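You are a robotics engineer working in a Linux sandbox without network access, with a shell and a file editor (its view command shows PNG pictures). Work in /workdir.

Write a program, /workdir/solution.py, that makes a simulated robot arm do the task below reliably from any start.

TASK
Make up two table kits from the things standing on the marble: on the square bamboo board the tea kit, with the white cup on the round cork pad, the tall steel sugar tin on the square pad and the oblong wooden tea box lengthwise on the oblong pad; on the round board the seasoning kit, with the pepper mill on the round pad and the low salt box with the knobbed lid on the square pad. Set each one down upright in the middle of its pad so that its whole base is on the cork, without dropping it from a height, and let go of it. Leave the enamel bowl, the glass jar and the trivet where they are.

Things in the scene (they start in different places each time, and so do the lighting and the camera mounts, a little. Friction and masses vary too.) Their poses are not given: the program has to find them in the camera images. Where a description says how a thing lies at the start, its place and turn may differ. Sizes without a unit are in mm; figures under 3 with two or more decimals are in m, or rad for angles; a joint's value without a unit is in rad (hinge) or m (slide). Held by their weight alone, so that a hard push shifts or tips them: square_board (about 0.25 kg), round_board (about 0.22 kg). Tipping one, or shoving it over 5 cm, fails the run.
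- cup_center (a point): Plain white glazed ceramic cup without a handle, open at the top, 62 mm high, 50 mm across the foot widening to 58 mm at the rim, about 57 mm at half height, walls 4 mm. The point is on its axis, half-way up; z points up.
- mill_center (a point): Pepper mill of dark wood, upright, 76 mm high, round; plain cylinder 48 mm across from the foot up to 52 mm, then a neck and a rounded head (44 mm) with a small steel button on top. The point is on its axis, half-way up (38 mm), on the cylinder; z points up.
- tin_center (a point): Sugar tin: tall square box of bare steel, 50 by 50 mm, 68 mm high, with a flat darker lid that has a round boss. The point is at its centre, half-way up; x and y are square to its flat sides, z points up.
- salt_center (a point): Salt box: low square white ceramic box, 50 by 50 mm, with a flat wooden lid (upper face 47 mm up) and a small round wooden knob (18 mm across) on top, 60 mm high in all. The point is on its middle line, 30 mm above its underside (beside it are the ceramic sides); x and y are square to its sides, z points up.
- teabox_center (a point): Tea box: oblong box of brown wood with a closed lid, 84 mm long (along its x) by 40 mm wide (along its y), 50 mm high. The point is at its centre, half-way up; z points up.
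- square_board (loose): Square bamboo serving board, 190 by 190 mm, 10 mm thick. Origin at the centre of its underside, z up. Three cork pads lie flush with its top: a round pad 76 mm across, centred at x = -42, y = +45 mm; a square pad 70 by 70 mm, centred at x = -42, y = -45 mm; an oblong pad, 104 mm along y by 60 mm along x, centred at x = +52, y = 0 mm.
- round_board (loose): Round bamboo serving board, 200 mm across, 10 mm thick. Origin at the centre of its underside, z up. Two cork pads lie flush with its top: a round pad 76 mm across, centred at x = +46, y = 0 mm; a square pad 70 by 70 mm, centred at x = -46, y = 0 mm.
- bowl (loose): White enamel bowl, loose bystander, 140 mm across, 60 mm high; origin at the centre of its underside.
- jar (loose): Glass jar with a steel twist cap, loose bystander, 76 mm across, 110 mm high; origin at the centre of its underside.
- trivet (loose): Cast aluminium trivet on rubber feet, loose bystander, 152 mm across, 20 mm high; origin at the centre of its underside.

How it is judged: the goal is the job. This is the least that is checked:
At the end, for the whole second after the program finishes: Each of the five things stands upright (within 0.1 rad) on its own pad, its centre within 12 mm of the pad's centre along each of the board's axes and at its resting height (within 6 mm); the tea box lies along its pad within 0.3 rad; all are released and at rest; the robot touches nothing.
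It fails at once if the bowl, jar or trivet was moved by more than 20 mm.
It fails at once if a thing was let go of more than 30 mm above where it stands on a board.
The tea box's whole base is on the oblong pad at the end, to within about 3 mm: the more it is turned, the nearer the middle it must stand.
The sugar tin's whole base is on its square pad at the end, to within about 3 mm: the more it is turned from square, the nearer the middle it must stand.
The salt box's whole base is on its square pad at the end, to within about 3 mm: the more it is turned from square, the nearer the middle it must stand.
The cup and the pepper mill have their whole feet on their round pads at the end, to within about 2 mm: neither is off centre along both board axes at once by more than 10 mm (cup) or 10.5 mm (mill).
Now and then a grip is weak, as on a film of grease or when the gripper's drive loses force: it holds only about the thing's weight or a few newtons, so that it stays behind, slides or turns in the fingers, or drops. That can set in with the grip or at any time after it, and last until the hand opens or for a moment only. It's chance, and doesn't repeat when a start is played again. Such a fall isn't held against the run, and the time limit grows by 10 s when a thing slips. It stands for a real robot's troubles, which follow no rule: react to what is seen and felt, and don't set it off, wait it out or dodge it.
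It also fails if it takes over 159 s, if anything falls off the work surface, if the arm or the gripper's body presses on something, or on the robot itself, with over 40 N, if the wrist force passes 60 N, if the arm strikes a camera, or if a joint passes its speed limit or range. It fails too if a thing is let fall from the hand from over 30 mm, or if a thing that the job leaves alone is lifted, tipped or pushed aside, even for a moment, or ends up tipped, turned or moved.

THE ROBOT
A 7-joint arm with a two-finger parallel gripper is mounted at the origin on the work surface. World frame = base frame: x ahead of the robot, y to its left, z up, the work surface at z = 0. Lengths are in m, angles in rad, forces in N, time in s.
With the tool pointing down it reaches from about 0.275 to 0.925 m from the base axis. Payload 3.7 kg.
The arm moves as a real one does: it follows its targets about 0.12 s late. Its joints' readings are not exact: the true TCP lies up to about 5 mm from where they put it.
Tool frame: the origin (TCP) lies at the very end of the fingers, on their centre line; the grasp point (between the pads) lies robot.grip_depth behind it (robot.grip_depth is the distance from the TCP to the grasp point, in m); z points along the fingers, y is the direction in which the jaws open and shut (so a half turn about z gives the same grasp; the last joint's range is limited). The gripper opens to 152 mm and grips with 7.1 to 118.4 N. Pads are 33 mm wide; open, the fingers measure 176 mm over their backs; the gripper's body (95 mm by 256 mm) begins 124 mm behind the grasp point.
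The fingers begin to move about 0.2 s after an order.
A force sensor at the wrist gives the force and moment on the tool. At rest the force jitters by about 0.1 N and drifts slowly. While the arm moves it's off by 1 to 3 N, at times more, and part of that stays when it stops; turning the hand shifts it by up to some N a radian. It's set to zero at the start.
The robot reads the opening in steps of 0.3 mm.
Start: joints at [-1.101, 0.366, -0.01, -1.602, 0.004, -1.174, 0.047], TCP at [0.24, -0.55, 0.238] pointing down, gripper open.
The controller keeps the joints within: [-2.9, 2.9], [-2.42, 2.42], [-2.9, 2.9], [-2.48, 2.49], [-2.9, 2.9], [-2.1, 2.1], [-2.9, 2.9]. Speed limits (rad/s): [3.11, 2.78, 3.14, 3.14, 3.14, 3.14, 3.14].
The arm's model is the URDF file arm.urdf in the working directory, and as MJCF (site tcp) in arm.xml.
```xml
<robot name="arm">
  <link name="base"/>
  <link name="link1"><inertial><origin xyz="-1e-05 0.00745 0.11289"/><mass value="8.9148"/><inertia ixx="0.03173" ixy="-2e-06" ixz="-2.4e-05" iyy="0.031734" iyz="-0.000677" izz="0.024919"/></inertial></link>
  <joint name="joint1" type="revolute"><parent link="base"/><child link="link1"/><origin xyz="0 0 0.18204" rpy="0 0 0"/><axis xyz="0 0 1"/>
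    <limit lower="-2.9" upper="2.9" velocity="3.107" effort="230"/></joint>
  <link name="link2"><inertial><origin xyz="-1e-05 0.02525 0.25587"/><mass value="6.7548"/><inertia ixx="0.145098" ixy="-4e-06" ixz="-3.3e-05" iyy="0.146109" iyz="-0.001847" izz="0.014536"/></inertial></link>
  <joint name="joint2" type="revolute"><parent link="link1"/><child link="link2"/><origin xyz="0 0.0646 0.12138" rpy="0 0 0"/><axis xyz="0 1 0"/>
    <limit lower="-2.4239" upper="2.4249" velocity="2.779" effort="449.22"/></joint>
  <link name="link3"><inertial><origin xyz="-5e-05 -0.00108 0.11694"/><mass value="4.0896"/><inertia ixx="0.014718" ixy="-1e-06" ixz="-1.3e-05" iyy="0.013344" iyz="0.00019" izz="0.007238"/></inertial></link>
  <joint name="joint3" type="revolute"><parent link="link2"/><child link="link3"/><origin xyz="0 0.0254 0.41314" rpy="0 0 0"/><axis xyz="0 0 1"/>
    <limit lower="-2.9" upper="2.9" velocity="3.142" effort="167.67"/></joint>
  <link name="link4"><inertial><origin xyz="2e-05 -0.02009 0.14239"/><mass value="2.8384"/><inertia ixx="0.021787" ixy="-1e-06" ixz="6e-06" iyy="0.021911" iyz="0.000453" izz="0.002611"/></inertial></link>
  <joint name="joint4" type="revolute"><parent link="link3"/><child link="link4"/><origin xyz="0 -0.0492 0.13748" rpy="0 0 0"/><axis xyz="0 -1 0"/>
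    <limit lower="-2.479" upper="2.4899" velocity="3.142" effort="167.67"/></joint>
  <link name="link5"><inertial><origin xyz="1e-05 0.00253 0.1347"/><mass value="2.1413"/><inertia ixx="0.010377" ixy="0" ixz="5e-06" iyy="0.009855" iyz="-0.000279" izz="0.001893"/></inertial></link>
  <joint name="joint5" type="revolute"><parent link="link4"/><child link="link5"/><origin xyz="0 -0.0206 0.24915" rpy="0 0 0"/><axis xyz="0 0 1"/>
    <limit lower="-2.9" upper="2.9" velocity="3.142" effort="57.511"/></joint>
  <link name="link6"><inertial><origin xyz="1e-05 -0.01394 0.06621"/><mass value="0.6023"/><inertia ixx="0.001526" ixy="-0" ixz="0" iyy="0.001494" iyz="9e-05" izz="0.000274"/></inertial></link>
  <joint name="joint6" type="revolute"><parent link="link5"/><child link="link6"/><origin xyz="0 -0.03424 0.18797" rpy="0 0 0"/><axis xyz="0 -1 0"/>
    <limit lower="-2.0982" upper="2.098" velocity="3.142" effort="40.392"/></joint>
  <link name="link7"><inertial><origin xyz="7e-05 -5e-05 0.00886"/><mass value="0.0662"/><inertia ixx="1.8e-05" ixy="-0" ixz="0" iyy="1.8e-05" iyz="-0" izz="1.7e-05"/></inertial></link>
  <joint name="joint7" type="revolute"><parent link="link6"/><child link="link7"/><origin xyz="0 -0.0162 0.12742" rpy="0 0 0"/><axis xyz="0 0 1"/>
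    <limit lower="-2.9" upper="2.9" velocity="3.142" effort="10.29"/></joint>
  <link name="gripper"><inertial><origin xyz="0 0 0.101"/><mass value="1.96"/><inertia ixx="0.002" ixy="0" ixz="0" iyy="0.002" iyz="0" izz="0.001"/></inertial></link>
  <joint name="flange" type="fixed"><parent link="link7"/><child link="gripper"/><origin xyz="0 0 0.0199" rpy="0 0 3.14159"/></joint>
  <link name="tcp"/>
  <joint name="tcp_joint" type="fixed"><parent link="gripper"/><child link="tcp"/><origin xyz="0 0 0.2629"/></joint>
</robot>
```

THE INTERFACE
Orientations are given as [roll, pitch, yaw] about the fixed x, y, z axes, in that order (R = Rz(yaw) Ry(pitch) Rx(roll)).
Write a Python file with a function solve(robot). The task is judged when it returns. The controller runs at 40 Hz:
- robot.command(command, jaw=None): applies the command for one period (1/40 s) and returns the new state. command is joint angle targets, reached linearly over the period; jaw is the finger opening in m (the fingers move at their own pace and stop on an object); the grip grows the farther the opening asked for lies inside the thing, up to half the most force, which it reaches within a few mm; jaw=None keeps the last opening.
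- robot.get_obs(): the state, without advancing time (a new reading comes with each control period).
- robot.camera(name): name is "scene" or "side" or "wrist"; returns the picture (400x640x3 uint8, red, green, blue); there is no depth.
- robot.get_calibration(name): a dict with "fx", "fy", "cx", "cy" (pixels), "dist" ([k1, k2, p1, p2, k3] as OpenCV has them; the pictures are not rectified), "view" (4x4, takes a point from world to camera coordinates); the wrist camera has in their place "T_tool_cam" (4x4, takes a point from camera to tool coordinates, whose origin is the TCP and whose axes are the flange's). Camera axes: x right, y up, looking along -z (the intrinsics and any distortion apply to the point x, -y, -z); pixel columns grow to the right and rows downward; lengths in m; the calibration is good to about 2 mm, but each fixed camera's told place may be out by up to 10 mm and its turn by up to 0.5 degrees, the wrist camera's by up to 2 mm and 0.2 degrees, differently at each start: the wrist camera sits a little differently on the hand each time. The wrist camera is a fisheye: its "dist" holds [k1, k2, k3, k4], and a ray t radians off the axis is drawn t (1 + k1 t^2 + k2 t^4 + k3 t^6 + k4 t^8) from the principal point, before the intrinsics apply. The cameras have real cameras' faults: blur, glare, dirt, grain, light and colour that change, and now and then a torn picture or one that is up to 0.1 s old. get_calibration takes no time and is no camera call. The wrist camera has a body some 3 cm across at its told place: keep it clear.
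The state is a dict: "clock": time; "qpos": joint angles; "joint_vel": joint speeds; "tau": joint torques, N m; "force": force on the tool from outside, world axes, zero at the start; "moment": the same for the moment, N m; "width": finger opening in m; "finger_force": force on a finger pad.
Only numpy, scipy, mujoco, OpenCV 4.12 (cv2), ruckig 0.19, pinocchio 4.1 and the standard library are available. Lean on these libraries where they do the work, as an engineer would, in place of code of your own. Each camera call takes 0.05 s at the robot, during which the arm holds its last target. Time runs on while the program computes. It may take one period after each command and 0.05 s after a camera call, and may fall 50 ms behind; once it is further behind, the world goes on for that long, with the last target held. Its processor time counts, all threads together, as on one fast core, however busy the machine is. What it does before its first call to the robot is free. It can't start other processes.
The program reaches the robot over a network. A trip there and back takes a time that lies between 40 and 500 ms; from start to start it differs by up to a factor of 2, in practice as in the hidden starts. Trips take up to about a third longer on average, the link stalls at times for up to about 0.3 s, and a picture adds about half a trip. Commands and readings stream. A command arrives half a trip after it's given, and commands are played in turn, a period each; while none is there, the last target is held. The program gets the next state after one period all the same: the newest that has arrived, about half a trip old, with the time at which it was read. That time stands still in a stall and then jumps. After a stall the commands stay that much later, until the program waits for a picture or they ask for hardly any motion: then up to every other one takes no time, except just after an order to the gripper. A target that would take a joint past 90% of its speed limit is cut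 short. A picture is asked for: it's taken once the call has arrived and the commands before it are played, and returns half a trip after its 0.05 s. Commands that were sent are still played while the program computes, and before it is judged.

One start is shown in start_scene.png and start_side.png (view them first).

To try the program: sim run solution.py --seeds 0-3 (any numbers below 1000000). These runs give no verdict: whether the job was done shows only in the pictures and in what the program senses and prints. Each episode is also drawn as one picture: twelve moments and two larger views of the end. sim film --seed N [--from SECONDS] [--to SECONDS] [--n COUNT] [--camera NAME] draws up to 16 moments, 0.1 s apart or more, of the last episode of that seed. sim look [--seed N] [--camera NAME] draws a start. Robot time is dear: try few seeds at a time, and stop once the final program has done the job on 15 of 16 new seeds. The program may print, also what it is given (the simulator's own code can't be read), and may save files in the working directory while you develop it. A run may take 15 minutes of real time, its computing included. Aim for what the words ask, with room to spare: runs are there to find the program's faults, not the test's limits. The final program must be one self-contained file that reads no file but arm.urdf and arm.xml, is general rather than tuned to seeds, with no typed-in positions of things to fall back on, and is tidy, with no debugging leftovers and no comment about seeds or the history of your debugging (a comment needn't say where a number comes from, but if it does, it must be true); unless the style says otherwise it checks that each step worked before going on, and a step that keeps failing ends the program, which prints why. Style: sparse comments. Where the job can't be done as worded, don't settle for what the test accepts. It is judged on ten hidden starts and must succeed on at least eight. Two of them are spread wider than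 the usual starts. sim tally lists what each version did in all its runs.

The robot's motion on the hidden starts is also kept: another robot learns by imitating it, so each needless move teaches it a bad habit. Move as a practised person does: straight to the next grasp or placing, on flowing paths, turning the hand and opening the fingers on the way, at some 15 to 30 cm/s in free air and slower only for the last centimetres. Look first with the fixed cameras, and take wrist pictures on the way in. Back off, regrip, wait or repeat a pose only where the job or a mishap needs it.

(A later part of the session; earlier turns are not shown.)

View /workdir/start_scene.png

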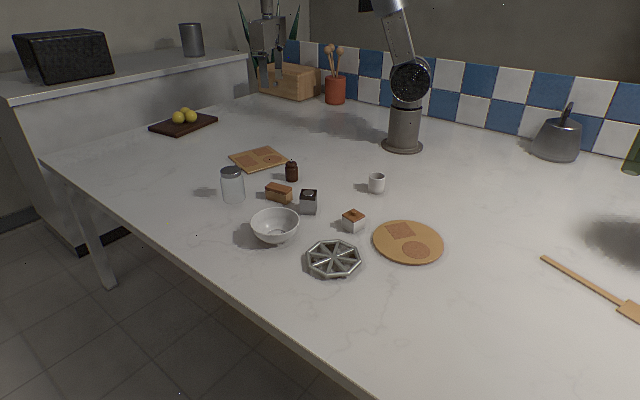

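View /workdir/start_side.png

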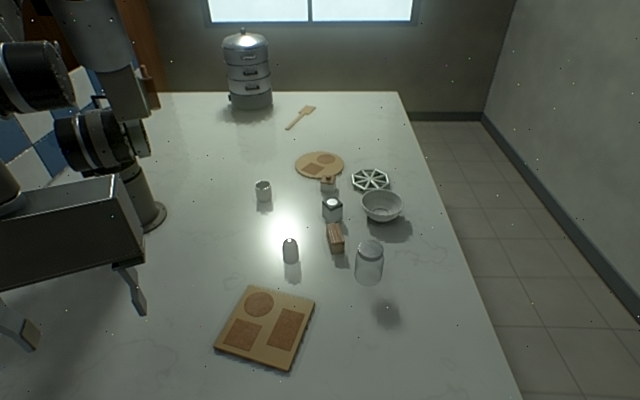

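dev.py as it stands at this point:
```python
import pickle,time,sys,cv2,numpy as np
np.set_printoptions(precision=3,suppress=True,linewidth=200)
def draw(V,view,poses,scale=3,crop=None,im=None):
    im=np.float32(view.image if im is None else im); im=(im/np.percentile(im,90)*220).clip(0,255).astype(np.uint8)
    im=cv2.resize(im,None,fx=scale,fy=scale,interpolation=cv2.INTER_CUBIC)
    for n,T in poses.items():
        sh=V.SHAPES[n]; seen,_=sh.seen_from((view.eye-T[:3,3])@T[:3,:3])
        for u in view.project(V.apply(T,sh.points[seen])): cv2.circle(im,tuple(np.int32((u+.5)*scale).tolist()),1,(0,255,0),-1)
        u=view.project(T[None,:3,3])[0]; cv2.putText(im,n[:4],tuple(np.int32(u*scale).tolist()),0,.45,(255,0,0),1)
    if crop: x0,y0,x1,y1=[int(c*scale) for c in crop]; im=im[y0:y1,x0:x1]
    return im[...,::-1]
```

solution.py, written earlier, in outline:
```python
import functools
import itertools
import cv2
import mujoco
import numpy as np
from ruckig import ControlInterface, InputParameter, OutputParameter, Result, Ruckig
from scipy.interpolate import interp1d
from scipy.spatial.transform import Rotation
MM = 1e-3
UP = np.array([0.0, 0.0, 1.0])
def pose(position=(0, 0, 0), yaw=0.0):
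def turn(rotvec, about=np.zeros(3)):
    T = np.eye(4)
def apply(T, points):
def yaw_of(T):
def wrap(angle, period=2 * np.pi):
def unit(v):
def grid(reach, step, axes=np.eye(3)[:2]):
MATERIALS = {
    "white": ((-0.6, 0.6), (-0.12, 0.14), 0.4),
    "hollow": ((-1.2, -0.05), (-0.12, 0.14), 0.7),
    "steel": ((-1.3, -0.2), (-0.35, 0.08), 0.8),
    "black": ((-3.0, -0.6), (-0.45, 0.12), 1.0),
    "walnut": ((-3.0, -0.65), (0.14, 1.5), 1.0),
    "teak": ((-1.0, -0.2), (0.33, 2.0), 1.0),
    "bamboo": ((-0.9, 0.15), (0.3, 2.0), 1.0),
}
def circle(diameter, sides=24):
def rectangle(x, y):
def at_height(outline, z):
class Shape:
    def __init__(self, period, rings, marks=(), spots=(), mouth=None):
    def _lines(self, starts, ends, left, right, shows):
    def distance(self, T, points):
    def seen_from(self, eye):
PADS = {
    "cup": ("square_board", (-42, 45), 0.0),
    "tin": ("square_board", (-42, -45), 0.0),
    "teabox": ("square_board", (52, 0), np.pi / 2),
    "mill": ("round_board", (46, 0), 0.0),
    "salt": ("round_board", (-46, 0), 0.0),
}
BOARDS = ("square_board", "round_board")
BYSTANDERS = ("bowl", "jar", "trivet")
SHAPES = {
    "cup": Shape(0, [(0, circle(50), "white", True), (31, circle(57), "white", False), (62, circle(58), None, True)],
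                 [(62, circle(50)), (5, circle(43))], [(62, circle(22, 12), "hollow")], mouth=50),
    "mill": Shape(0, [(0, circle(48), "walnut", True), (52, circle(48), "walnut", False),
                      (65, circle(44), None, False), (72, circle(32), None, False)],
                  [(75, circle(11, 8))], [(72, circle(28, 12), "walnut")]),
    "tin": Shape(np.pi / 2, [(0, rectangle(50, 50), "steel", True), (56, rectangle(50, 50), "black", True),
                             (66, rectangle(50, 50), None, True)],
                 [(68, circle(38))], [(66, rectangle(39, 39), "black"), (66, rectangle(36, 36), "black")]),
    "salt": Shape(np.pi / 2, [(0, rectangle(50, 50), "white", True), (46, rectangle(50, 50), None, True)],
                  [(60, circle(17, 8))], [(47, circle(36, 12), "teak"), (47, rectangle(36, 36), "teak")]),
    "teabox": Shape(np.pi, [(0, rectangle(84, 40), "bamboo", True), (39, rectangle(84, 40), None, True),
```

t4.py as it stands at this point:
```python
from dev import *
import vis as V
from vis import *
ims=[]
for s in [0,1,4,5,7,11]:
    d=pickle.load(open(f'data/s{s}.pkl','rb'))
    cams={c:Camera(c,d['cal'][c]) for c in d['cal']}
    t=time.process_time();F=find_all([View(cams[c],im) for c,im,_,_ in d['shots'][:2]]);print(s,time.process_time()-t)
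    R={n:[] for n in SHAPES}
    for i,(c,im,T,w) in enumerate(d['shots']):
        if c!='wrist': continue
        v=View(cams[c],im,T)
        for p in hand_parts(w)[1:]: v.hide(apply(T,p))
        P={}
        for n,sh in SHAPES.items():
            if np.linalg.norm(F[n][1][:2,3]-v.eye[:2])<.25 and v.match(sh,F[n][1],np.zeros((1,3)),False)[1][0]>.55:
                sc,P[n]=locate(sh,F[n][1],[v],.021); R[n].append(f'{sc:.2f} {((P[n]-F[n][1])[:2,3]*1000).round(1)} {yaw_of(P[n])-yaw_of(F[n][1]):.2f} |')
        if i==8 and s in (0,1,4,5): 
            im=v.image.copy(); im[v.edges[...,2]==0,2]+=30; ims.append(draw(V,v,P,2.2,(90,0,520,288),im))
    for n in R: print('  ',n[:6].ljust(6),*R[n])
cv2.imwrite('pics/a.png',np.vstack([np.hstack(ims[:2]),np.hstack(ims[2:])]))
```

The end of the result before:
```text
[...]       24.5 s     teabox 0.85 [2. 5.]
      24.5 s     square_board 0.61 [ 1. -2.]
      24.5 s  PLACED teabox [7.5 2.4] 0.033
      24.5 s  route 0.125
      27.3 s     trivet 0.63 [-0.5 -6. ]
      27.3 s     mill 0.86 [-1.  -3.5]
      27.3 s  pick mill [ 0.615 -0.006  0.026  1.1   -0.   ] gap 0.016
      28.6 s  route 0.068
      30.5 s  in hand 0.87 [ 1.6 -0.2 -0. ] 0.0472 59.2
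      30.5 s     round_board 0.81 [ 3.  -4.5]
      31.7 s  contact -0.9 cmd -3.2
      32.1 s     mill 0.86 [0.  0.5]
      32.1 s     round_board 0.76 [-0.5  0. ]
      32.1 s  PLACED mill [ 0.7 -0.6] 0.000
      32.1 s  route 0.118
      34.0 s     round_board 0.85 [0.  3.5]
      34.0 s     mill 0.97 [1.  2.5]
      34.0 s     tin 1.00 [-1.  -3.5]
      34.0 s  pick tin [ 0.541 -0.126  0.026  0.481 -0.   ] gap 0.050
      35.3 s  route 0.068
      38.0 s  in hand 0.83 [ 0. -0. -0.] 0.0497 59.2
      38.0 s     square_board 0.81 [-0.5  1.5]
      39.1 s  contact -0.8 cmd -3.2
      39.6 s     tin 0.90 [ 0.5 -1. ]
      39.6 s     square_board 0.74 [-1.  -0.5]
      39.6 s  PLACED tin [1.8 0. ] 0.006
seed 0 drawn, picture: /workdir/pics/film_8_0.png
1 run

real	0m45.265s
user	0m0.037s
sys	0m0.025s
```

View /workdir/pics/film_8_0.png

```bash
cd /workdir; cat > shots.py <<'E'
from dev import *
d=pickle.load(open(f'data/r{sys.argv[1]}.pkl','rb'))
t0,t1=(map(float,sys.argv[2:4]) if len(sys.argv)>2 else (0,999))
L=[]
for n,im,o,i in d['shots']:
    if n=='wrist' and t0<=o['clock']<=t1:
        im=np.float32(im[40:290,160:460]); im=cv2.resize((im/np.percentile(im,95)*230).clip(0,255).astype(np.uint8),None,fx=1.5,fy=1.5); cv2.putText(im,'%.1f'%o['clock'],(5,20),0,.7,(255,0,0),2); L.append(im)
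L+=[L[0]*0]*(-len(L)%4)
cv2.imwrite('pics/a.png',np.vstack([np.hstack(L[i:i+4]) for i in range(0,len(L),4)])[...,::-1])
E
cat > lg.py <<'E'
from dev import *
import solution as S
d=pickle.load(open(f'data/r{sys.argv[1]}.pkl','rb'))
class R: get_obs=lambda s:d['log'][0][2]
A=S.Arm(R()); k=int(sys.argv[4]) if len(sys.argv)>4 else 2
for q,j,o in d['log'][::k]:
    if float(sys.argv[2])<=o['clock']<=float(sys.argv[3]): print('%.2f'%o['clock'],(A.forward(q)[:3,3]*1e3).round(1),(A.forward(o['qpos'])[:3,3]*1e3).round(1),'%.1f %.1f ff %.1f'%(j*1e3,o['width']*1e3,o['finger_force']),o['force'].round(1))
E
python3 shots.py 0; python3 lg.py 0 18.5 20.6;python3 lg.py 0 22.6 25
```

View /workdir/pics/a.png

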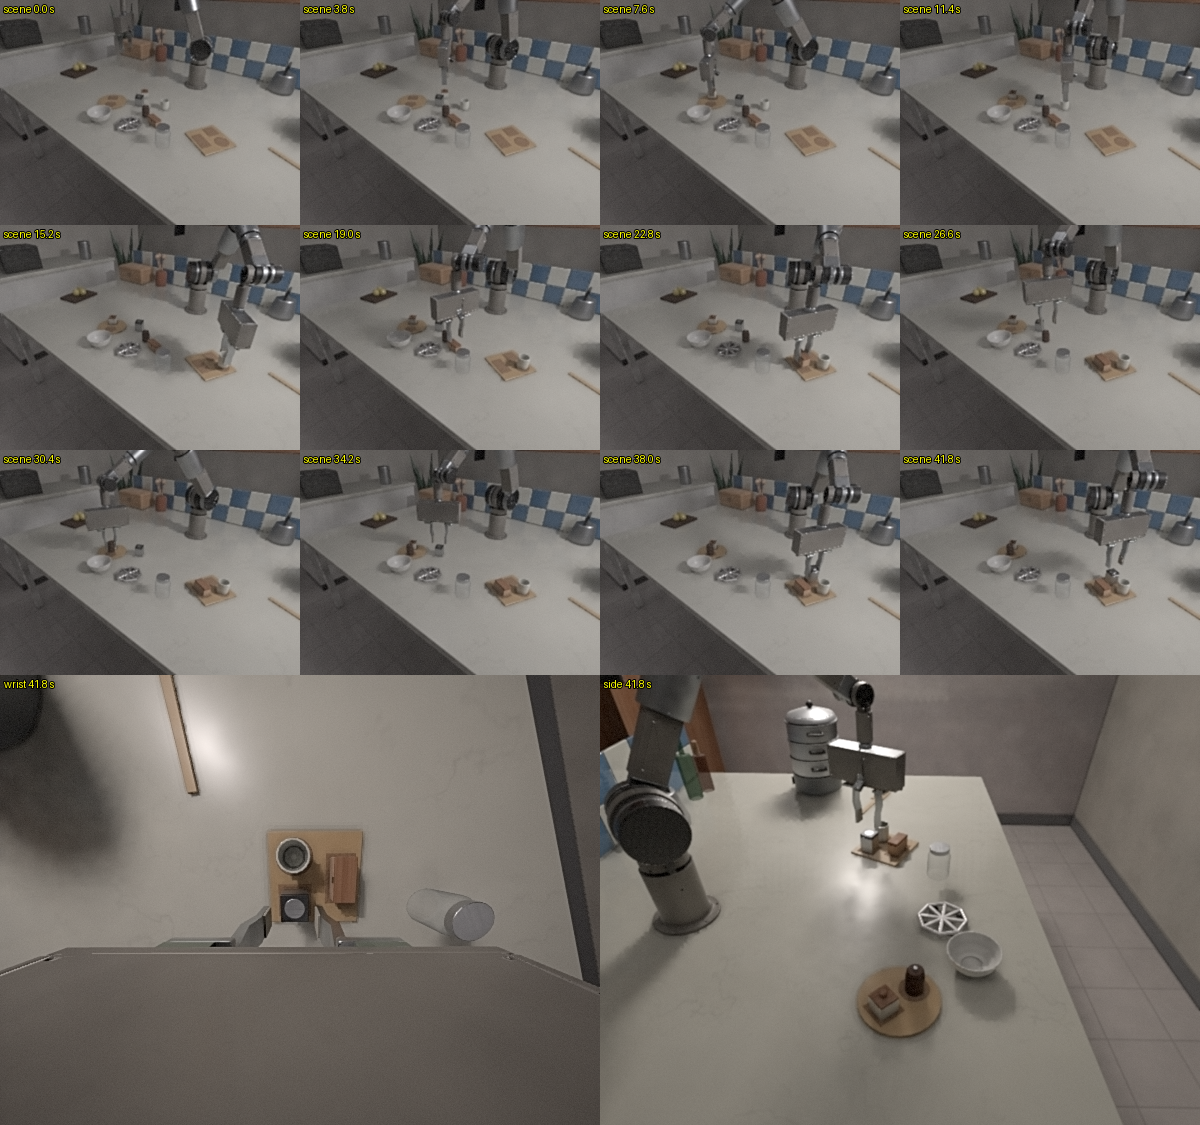

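```text
18.54 [651.5  97.5  75. ] [654.7 101.6  96.4] 62.0 62.0 ff 0.0 [ 1.7 -2.1  2.2]
18.59 [651.5  97.5  75. ] [655.   99.6  90.3] 62.0 62.0 ff 0.0 [ 1.  -1.   0.4]
18.64 [651.5  97.5  75. ] [653.7  98.9  84.2] 62.0 62.0 ff 0.0 [ 0.5 -0.2 -1.2]
18.69 [651.5  97.5  75. ] [652.3  98.6  79.6] 62.0 62.0 ff 0.0 [ 0.3  0.1 -1.6]
18.86 [651.6  97.4  75. ] [651.5  98.4  75.4] 62.0 62.0 ff 0.0 [ 0.8 -0.2  0.2]
18.91 [652.  97.  75.] [651.6  98.5  75.4] 62.0 62.0 ff 0.0 [ 0.9 -0.3 -0. ]
18.96 [653.   96.   74.6] [651.7  98.5  75.4] 62.0 62.0 ff 0.0 [ 0.9 -0.5 -0. ]
19.01 [653.3  95.7  71.6] [651.7  98.5  75.4] 62.0 62.0 ff 0.0 [ 0.8 -0.5 -0. ]
19.06 [653.4  95.6  66.8] [651.7  98.4  75.4] 62.0 62.0 ff 0.0 [0.7 0.5 1.1]
19.11 [653.4  95.5  60.6] [652.   97.9  74.5] 62.0 62.0 ff 0.0 [ 0.  -0.6  1.2]
19.16 [653.5  95.5  53.6] [653.4  97.5  72.4] 62.0 62.0 ff 0.0 [ 0.3 -0.7  2. ]
19.21 [653.5  95.5  46.1] [654.7  97.3  68.3] 62.0 62.0 ff 0.0 [ 1.  -0.1  2.2]
19.26 [653.5  95.5  38.7] [654.8  97.   62.3] 62.0 62.0 ff 0.0 [ 0.1 -0.4  1. ]
19.31 [653.5  95.5  31.8] [654.4  96.6  55. ] 62.0 62.0 ff 0.0 [-0.1 -0.6  0.5]
19.36 [653.5  95.5  26. ] [653.9  96.3  47. ] 62.0 62.0 ff 0.0 [ 0.4 -1.  -1.1]
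19.41 [653.5  95.5  21.7] [653.3  96.   39. ] 62.0 62.0 ff 0.0 [ 0.6 -0.5 -1. ]
19.46 [653.5  95.5  19.2] [652.9  95.7  31.7] 62.0 62.0 ff 0.0 [ 0.2 -0.1 -0.9]
19.51 [653.5  95.5  17.9] [652.5  95.6  25.4] 62.0 62.0 ff 0.0 [ 0.8 -0.6 -0.9]
19.56 [653.5  95.5  17.5] [652.2  95.4  20.8] 62.0 62.0 ff 0.0 [ 0.9 -0.6 -1.5]
19.61 [653.5  95.5  17.5] [652.2  95.4  17.9] 62.0 62.0 ff 0.0 [ 0.8  0.1 -1.6]
19.66 [653.5  95.5  17.5] [652.4  95.4  16.6] 30.0 62.0 ff 0.0 [ 0.5  0.  -0.7]
19.71 [653.5  95.5  17.5] [652.8  95.4  16.5] 30.0 62.0 ff 0.0 [ 0.5 -0.3  0.6]
19.76 [653.5  95.5  17.5] [653.1  95.1  16.5] 30.0 62.0 ff 0.0 [ 0.7 -0.7  0.2]
19.81 [653.5  95.5  17.5] [653.2  95.1  16.5] 30.0 62.0 ff 0.0 [0.7 0.  0. ]
19.86 [653.5  95.5  17.5] [653.2  95.1  16.5] 30.0 61.7 ff 0.0 [ 0.7 -0.4  0.2]
19.91 [653.5  95.5  17.5] [653.2  95.1  16.5] 30.0 55.7 ff 0.0 [ 0.7 -0.4  0.1]
19.96 [653.5  95.5  17.5] [653.2  95.1  16.5] 30.0 46.4 ff 0.0 [ 0.7 -0.2  0.2]
20.01 [653.5  95.5  17.5] [653.2  95.1  16.5] 30.0 39.9 ff 59.2 [ 0.8 -0.4 -0.2]
20.06 [653.5  95.5  17.6] [653.2  95.1  16.5] 30.0 39.9 ff 59.2 [ 0.8 -0.3  0.4]
20.11 [653.5  95.5  18.2] [653.2  95.1  16.5] 30.0 39.9 ff 59.2 [ 0.8 -0.3  0.4]
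20.16 [653.5  95.5  19.8] [653.2  95.1  16.5] 30.0 39.9 ff 59.2 [ 0.8 -0.2  0.4]
20.21 [653.5  95.5  22.8] [653.2  95.1  16.5] 30.0 39.9 ff 59.2 [ 0.7 -0.2  0.4]
20.26 [653.5  95.5  27.6] [653.2  95.1  16.5] 30.0 39.9 ff 59.2 [ 0.8 -0.2  0.4]
20.31 [653.5  95.7  34.2] [653.2  95.1  16.6] 30.0 39.9 ff 59.2 [ 1.1 -0.1 -2.6]
20.36 [653.4  96.4  42.4] [652.2  95.   17.8] 30.0 39.9 ff 59.2 [ 1.6 -0.3 -3.5]
20.41 [653.   99.1  50.7] [649.6  94.5  21.1] 30.0 39.9 ff 59.2 [ 1.3  0.1 -3.5]
20.46 [652.4 104.3  55.5] [647.1  94.   26.8] 30.0 39.9 ff 59.2 [-1.2 -0.5 -4.5]
20.51 [651.6 110.5  57.7] [647.   94.1  35.2] 30.0 39.9 ff 59.2 [-1.4 -0.8 -2.9]
20.56 [650.7 117.3  58.7] [648.9  94.9  44.4] 30.0 39.9 ff 59.2 [ 1.1 -2.8 -0.3]
22.61 [617.5 377.6  50. ] [621.7 365.3  63.5] 30.0 39.9 ff 59.2 [-2.8 -1.2 -0.5]
22.66 [617.5 377.7  48.3] [621.1 368.6  62. ] 30.0 39.9 ff 59.2 [-1.5 -0.4 -0.5]
22.71 [617.5 377.7  47.6] [619.8 370.   59.6] 30.0 39.9 ff 59.2 [-1.  -0.6 -1. ]
22.76 [617.5 377.7  47.5] [618.5 370.4  56.7] 30.0 39.9 ff 59.2 [-2.5 -2.  -1.1]
22.81 [617.5 377.7  47.5] [618.3 371.1  54. ] 30.0 39.9 ff 59.2 [-1.6 -1.6 -2.1]
22.86 [617.5 377.7  47.5] [618.1 371.9  51.7] 30.0 39.9 ff 59.2 [-0.8 -1.3 -2.3]
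23.02 [617.5 377.7  47.5] [617.6 374.6  48.7] 30.0 39.9 ff 59.2 [-1.7 -1.6 -1.6]
23.07 [617.6 377.8  47.5] [617.8 375.5  48.6] 30.0 39.9 ff 59.2 [-1.6 -1.8 -1.2]
23.12 [618.2 378.5  47.5] [617.8 376.2  48.4] 30.0 39.9 ff 59.2 [-1.5 -1.7 -1.4]
23.17 [618.5 378.8  45.5] [617.7 376.7  48.3] 30.0 39.9 ff 59.2 [-1.8 -1.9 -1.7]
23.22 [618.5 378.9  42.7] [617.9 377.4  48.1] 30.0 39.9 ff 59.2 [-1.8 -1.9 -1.3]
23.27 [618.6 378.9  39.8] [618.3 378.1  47.7] 30.0 39.9 ff 59.2 [-2.1 -2.  -0.4]
23.32 [618.6 378.9  36.8] [618.8 378.8  46.2] 30.0 39.9 ff 59.2 [-1.3 -1.6 -0.9]
23.37 [618.6 378.9  34.3] [619.4 379.4  43.9] 30.0 39.9 ff 59.2 [-1.4 -1.5 -0.9]
23.42 [618.6 378.9  32.7] [620.1 380.   41.3] 30.0 39.9 ff 59.2 [-1.5 -1.5 -1.3]
23.47 [618.6 378.9  31.8] [620.9 380.5  38.7] 30.0 39.9 ff 59.2 [-1.5 -2.1 -1.8]
23.52 [618.6 378.9  31.5] [621.6 380.9  36.4] 30.0 39.9 ff 59.2 [-1.4 -1.1 -2.2]
23.57 [618.6 378.9  30.9] [622.  381.2  34.7] 30.0 39.9 ff 59.2 [-0.9 -1.8 -2.2]
23.62 [618.6 378.9  30.3] [622.3 381.4  33.7] 30.0 39.9 ff 59.2 [-0.3 -1.3 -1.6]
23.67 [618.6 378.9  29.7] [621.8 381.1  32.9] 30.0 39.9 ff 59.2 [-1.9 -1.8 -1.8]
23.72 [618.6 378.9  29.1] [621.1 380.6  32.2] 30.0 39.9 ff 59.2 [-1.8 -1.9 -1.3]
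23.77 [618.6 378.9  28.5] [620.6 380.2  31.5] 30.0 39.9 ff 59.2 [-1.6 -1.6 -1.3]
23.82 [618.6 378.9  27.9] [620.2 379.9  30.8] 30.0 39.9 ff 59.2 [-1.1 -1.9 -1.6]
23.87 [618.6 378.9  27.3] [619.8 379.7  30.1] 30.0 39.9 ff 59.2 [-1.5 -1.8 -1.6]
23.92 [618.6 378.9  26.7] [619.6 379.5  29.4] 30.0 39.9 ff 59.2 [-1.3 -2.  -1.8]
23.97 [618.6 378.9  26.1] [619.3 379.3  28.6] 30.0 39.9 ff 59.2 [-1.3 -1.8 -1.8]
24.02 [618.6 378.9  25.5] [619.2 379.2  27.8] 30.0 39.9 ff 59.2 [-1.5 -1.6 -1.9]
24.07 [618.6 378.9  24.9] [619.  379.1  27.1] 30.0 39.9 ff 59.2 [-1.6 -1.6 -2. ]
24.12 [618.6 378.9  24.3] [619.  379.1  26.6] 30.0 39.9 ff 59.2 [-3.8 -2.8 10.7]
24.17 [618.6 378.9  24.3] [618.9 379.   26.5] 56.0 39.9 ff 59.2 [-5.2 -3.5 17.8]
24.22 [618.6 378.9  24.3] [618.9 379.   26.5] 56.0 39.9 ff 59.2 [-5.1 -3.6 18. ]
24.27 [618.6 378.9  24.3] [619.  379.   26.5] 56.0 39.9 ff 59.2 [-5.2 -3.6 18. ]
24.32 [618.6 378.9  24.3] [619.  379.   26.5] 56.0 39.9 ff 59.2 [-5.2 -3.6 17.9]
24.37 [618.6 378.9  24.3] [619.  379.   26.5] 56.0 40.2 ff 4.1 [-3.6 -3.7  5.8]
24.42 [618.6 378.9  24.3] [619.5 379.4  25.9] 56.0 45.9 ff 0.0 [-1.  -1.5  1.7]
24.58 [618.6 378.9  24.4] [618.8 378.9  24.3] 56.0 55.7 ff 0.0 [-1.5 -1.6  0.2]
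24.63 [618.6 378.9  25. ] [618.7 378.9  24.2] 56.0 56.0 ff 0.0 [-1.5 -1.5 -0. ]
24.68 [618.6 378.9  26.6] [618.7 378.9  24.1] 56.0 56.0 ff 0.0 [-1.5 -1.5  0.2]
24.73 [618.6 378.9  29.6] [618.7 378.9  24.1] 56.0 56.0 ff 0.0 [-1.6 -1.6  0.2]
24.78 [618.6 378.9  34.4] [618.7 378.9  24.2] 56.0 56.0 ff 0.0 [-1.6 -1.5  0.1]
24.83 [618.6 378.9  41. ] [618.7 378.9  24.1] 56.0 56.0 ff 0.0 [-1.6 -1.5  0.2]
24.88 [618.6 378.8  49.3] [617.7 378.3  24.2] 56.0 56.0 ff 0.0 [-0.4 -0.6 -0.8]
24.93 [618.5 378.6  59.4] [615.  376.4  25.6] 56.0 56.0 ff 0.0 [-1.  -1.1 -2.1]
24.98 [618.6 378.2  71.1] [612.4 374.8  30.1] 56.0 56.0 ff 0.0 [-2.9 -3.  -3.4]
```

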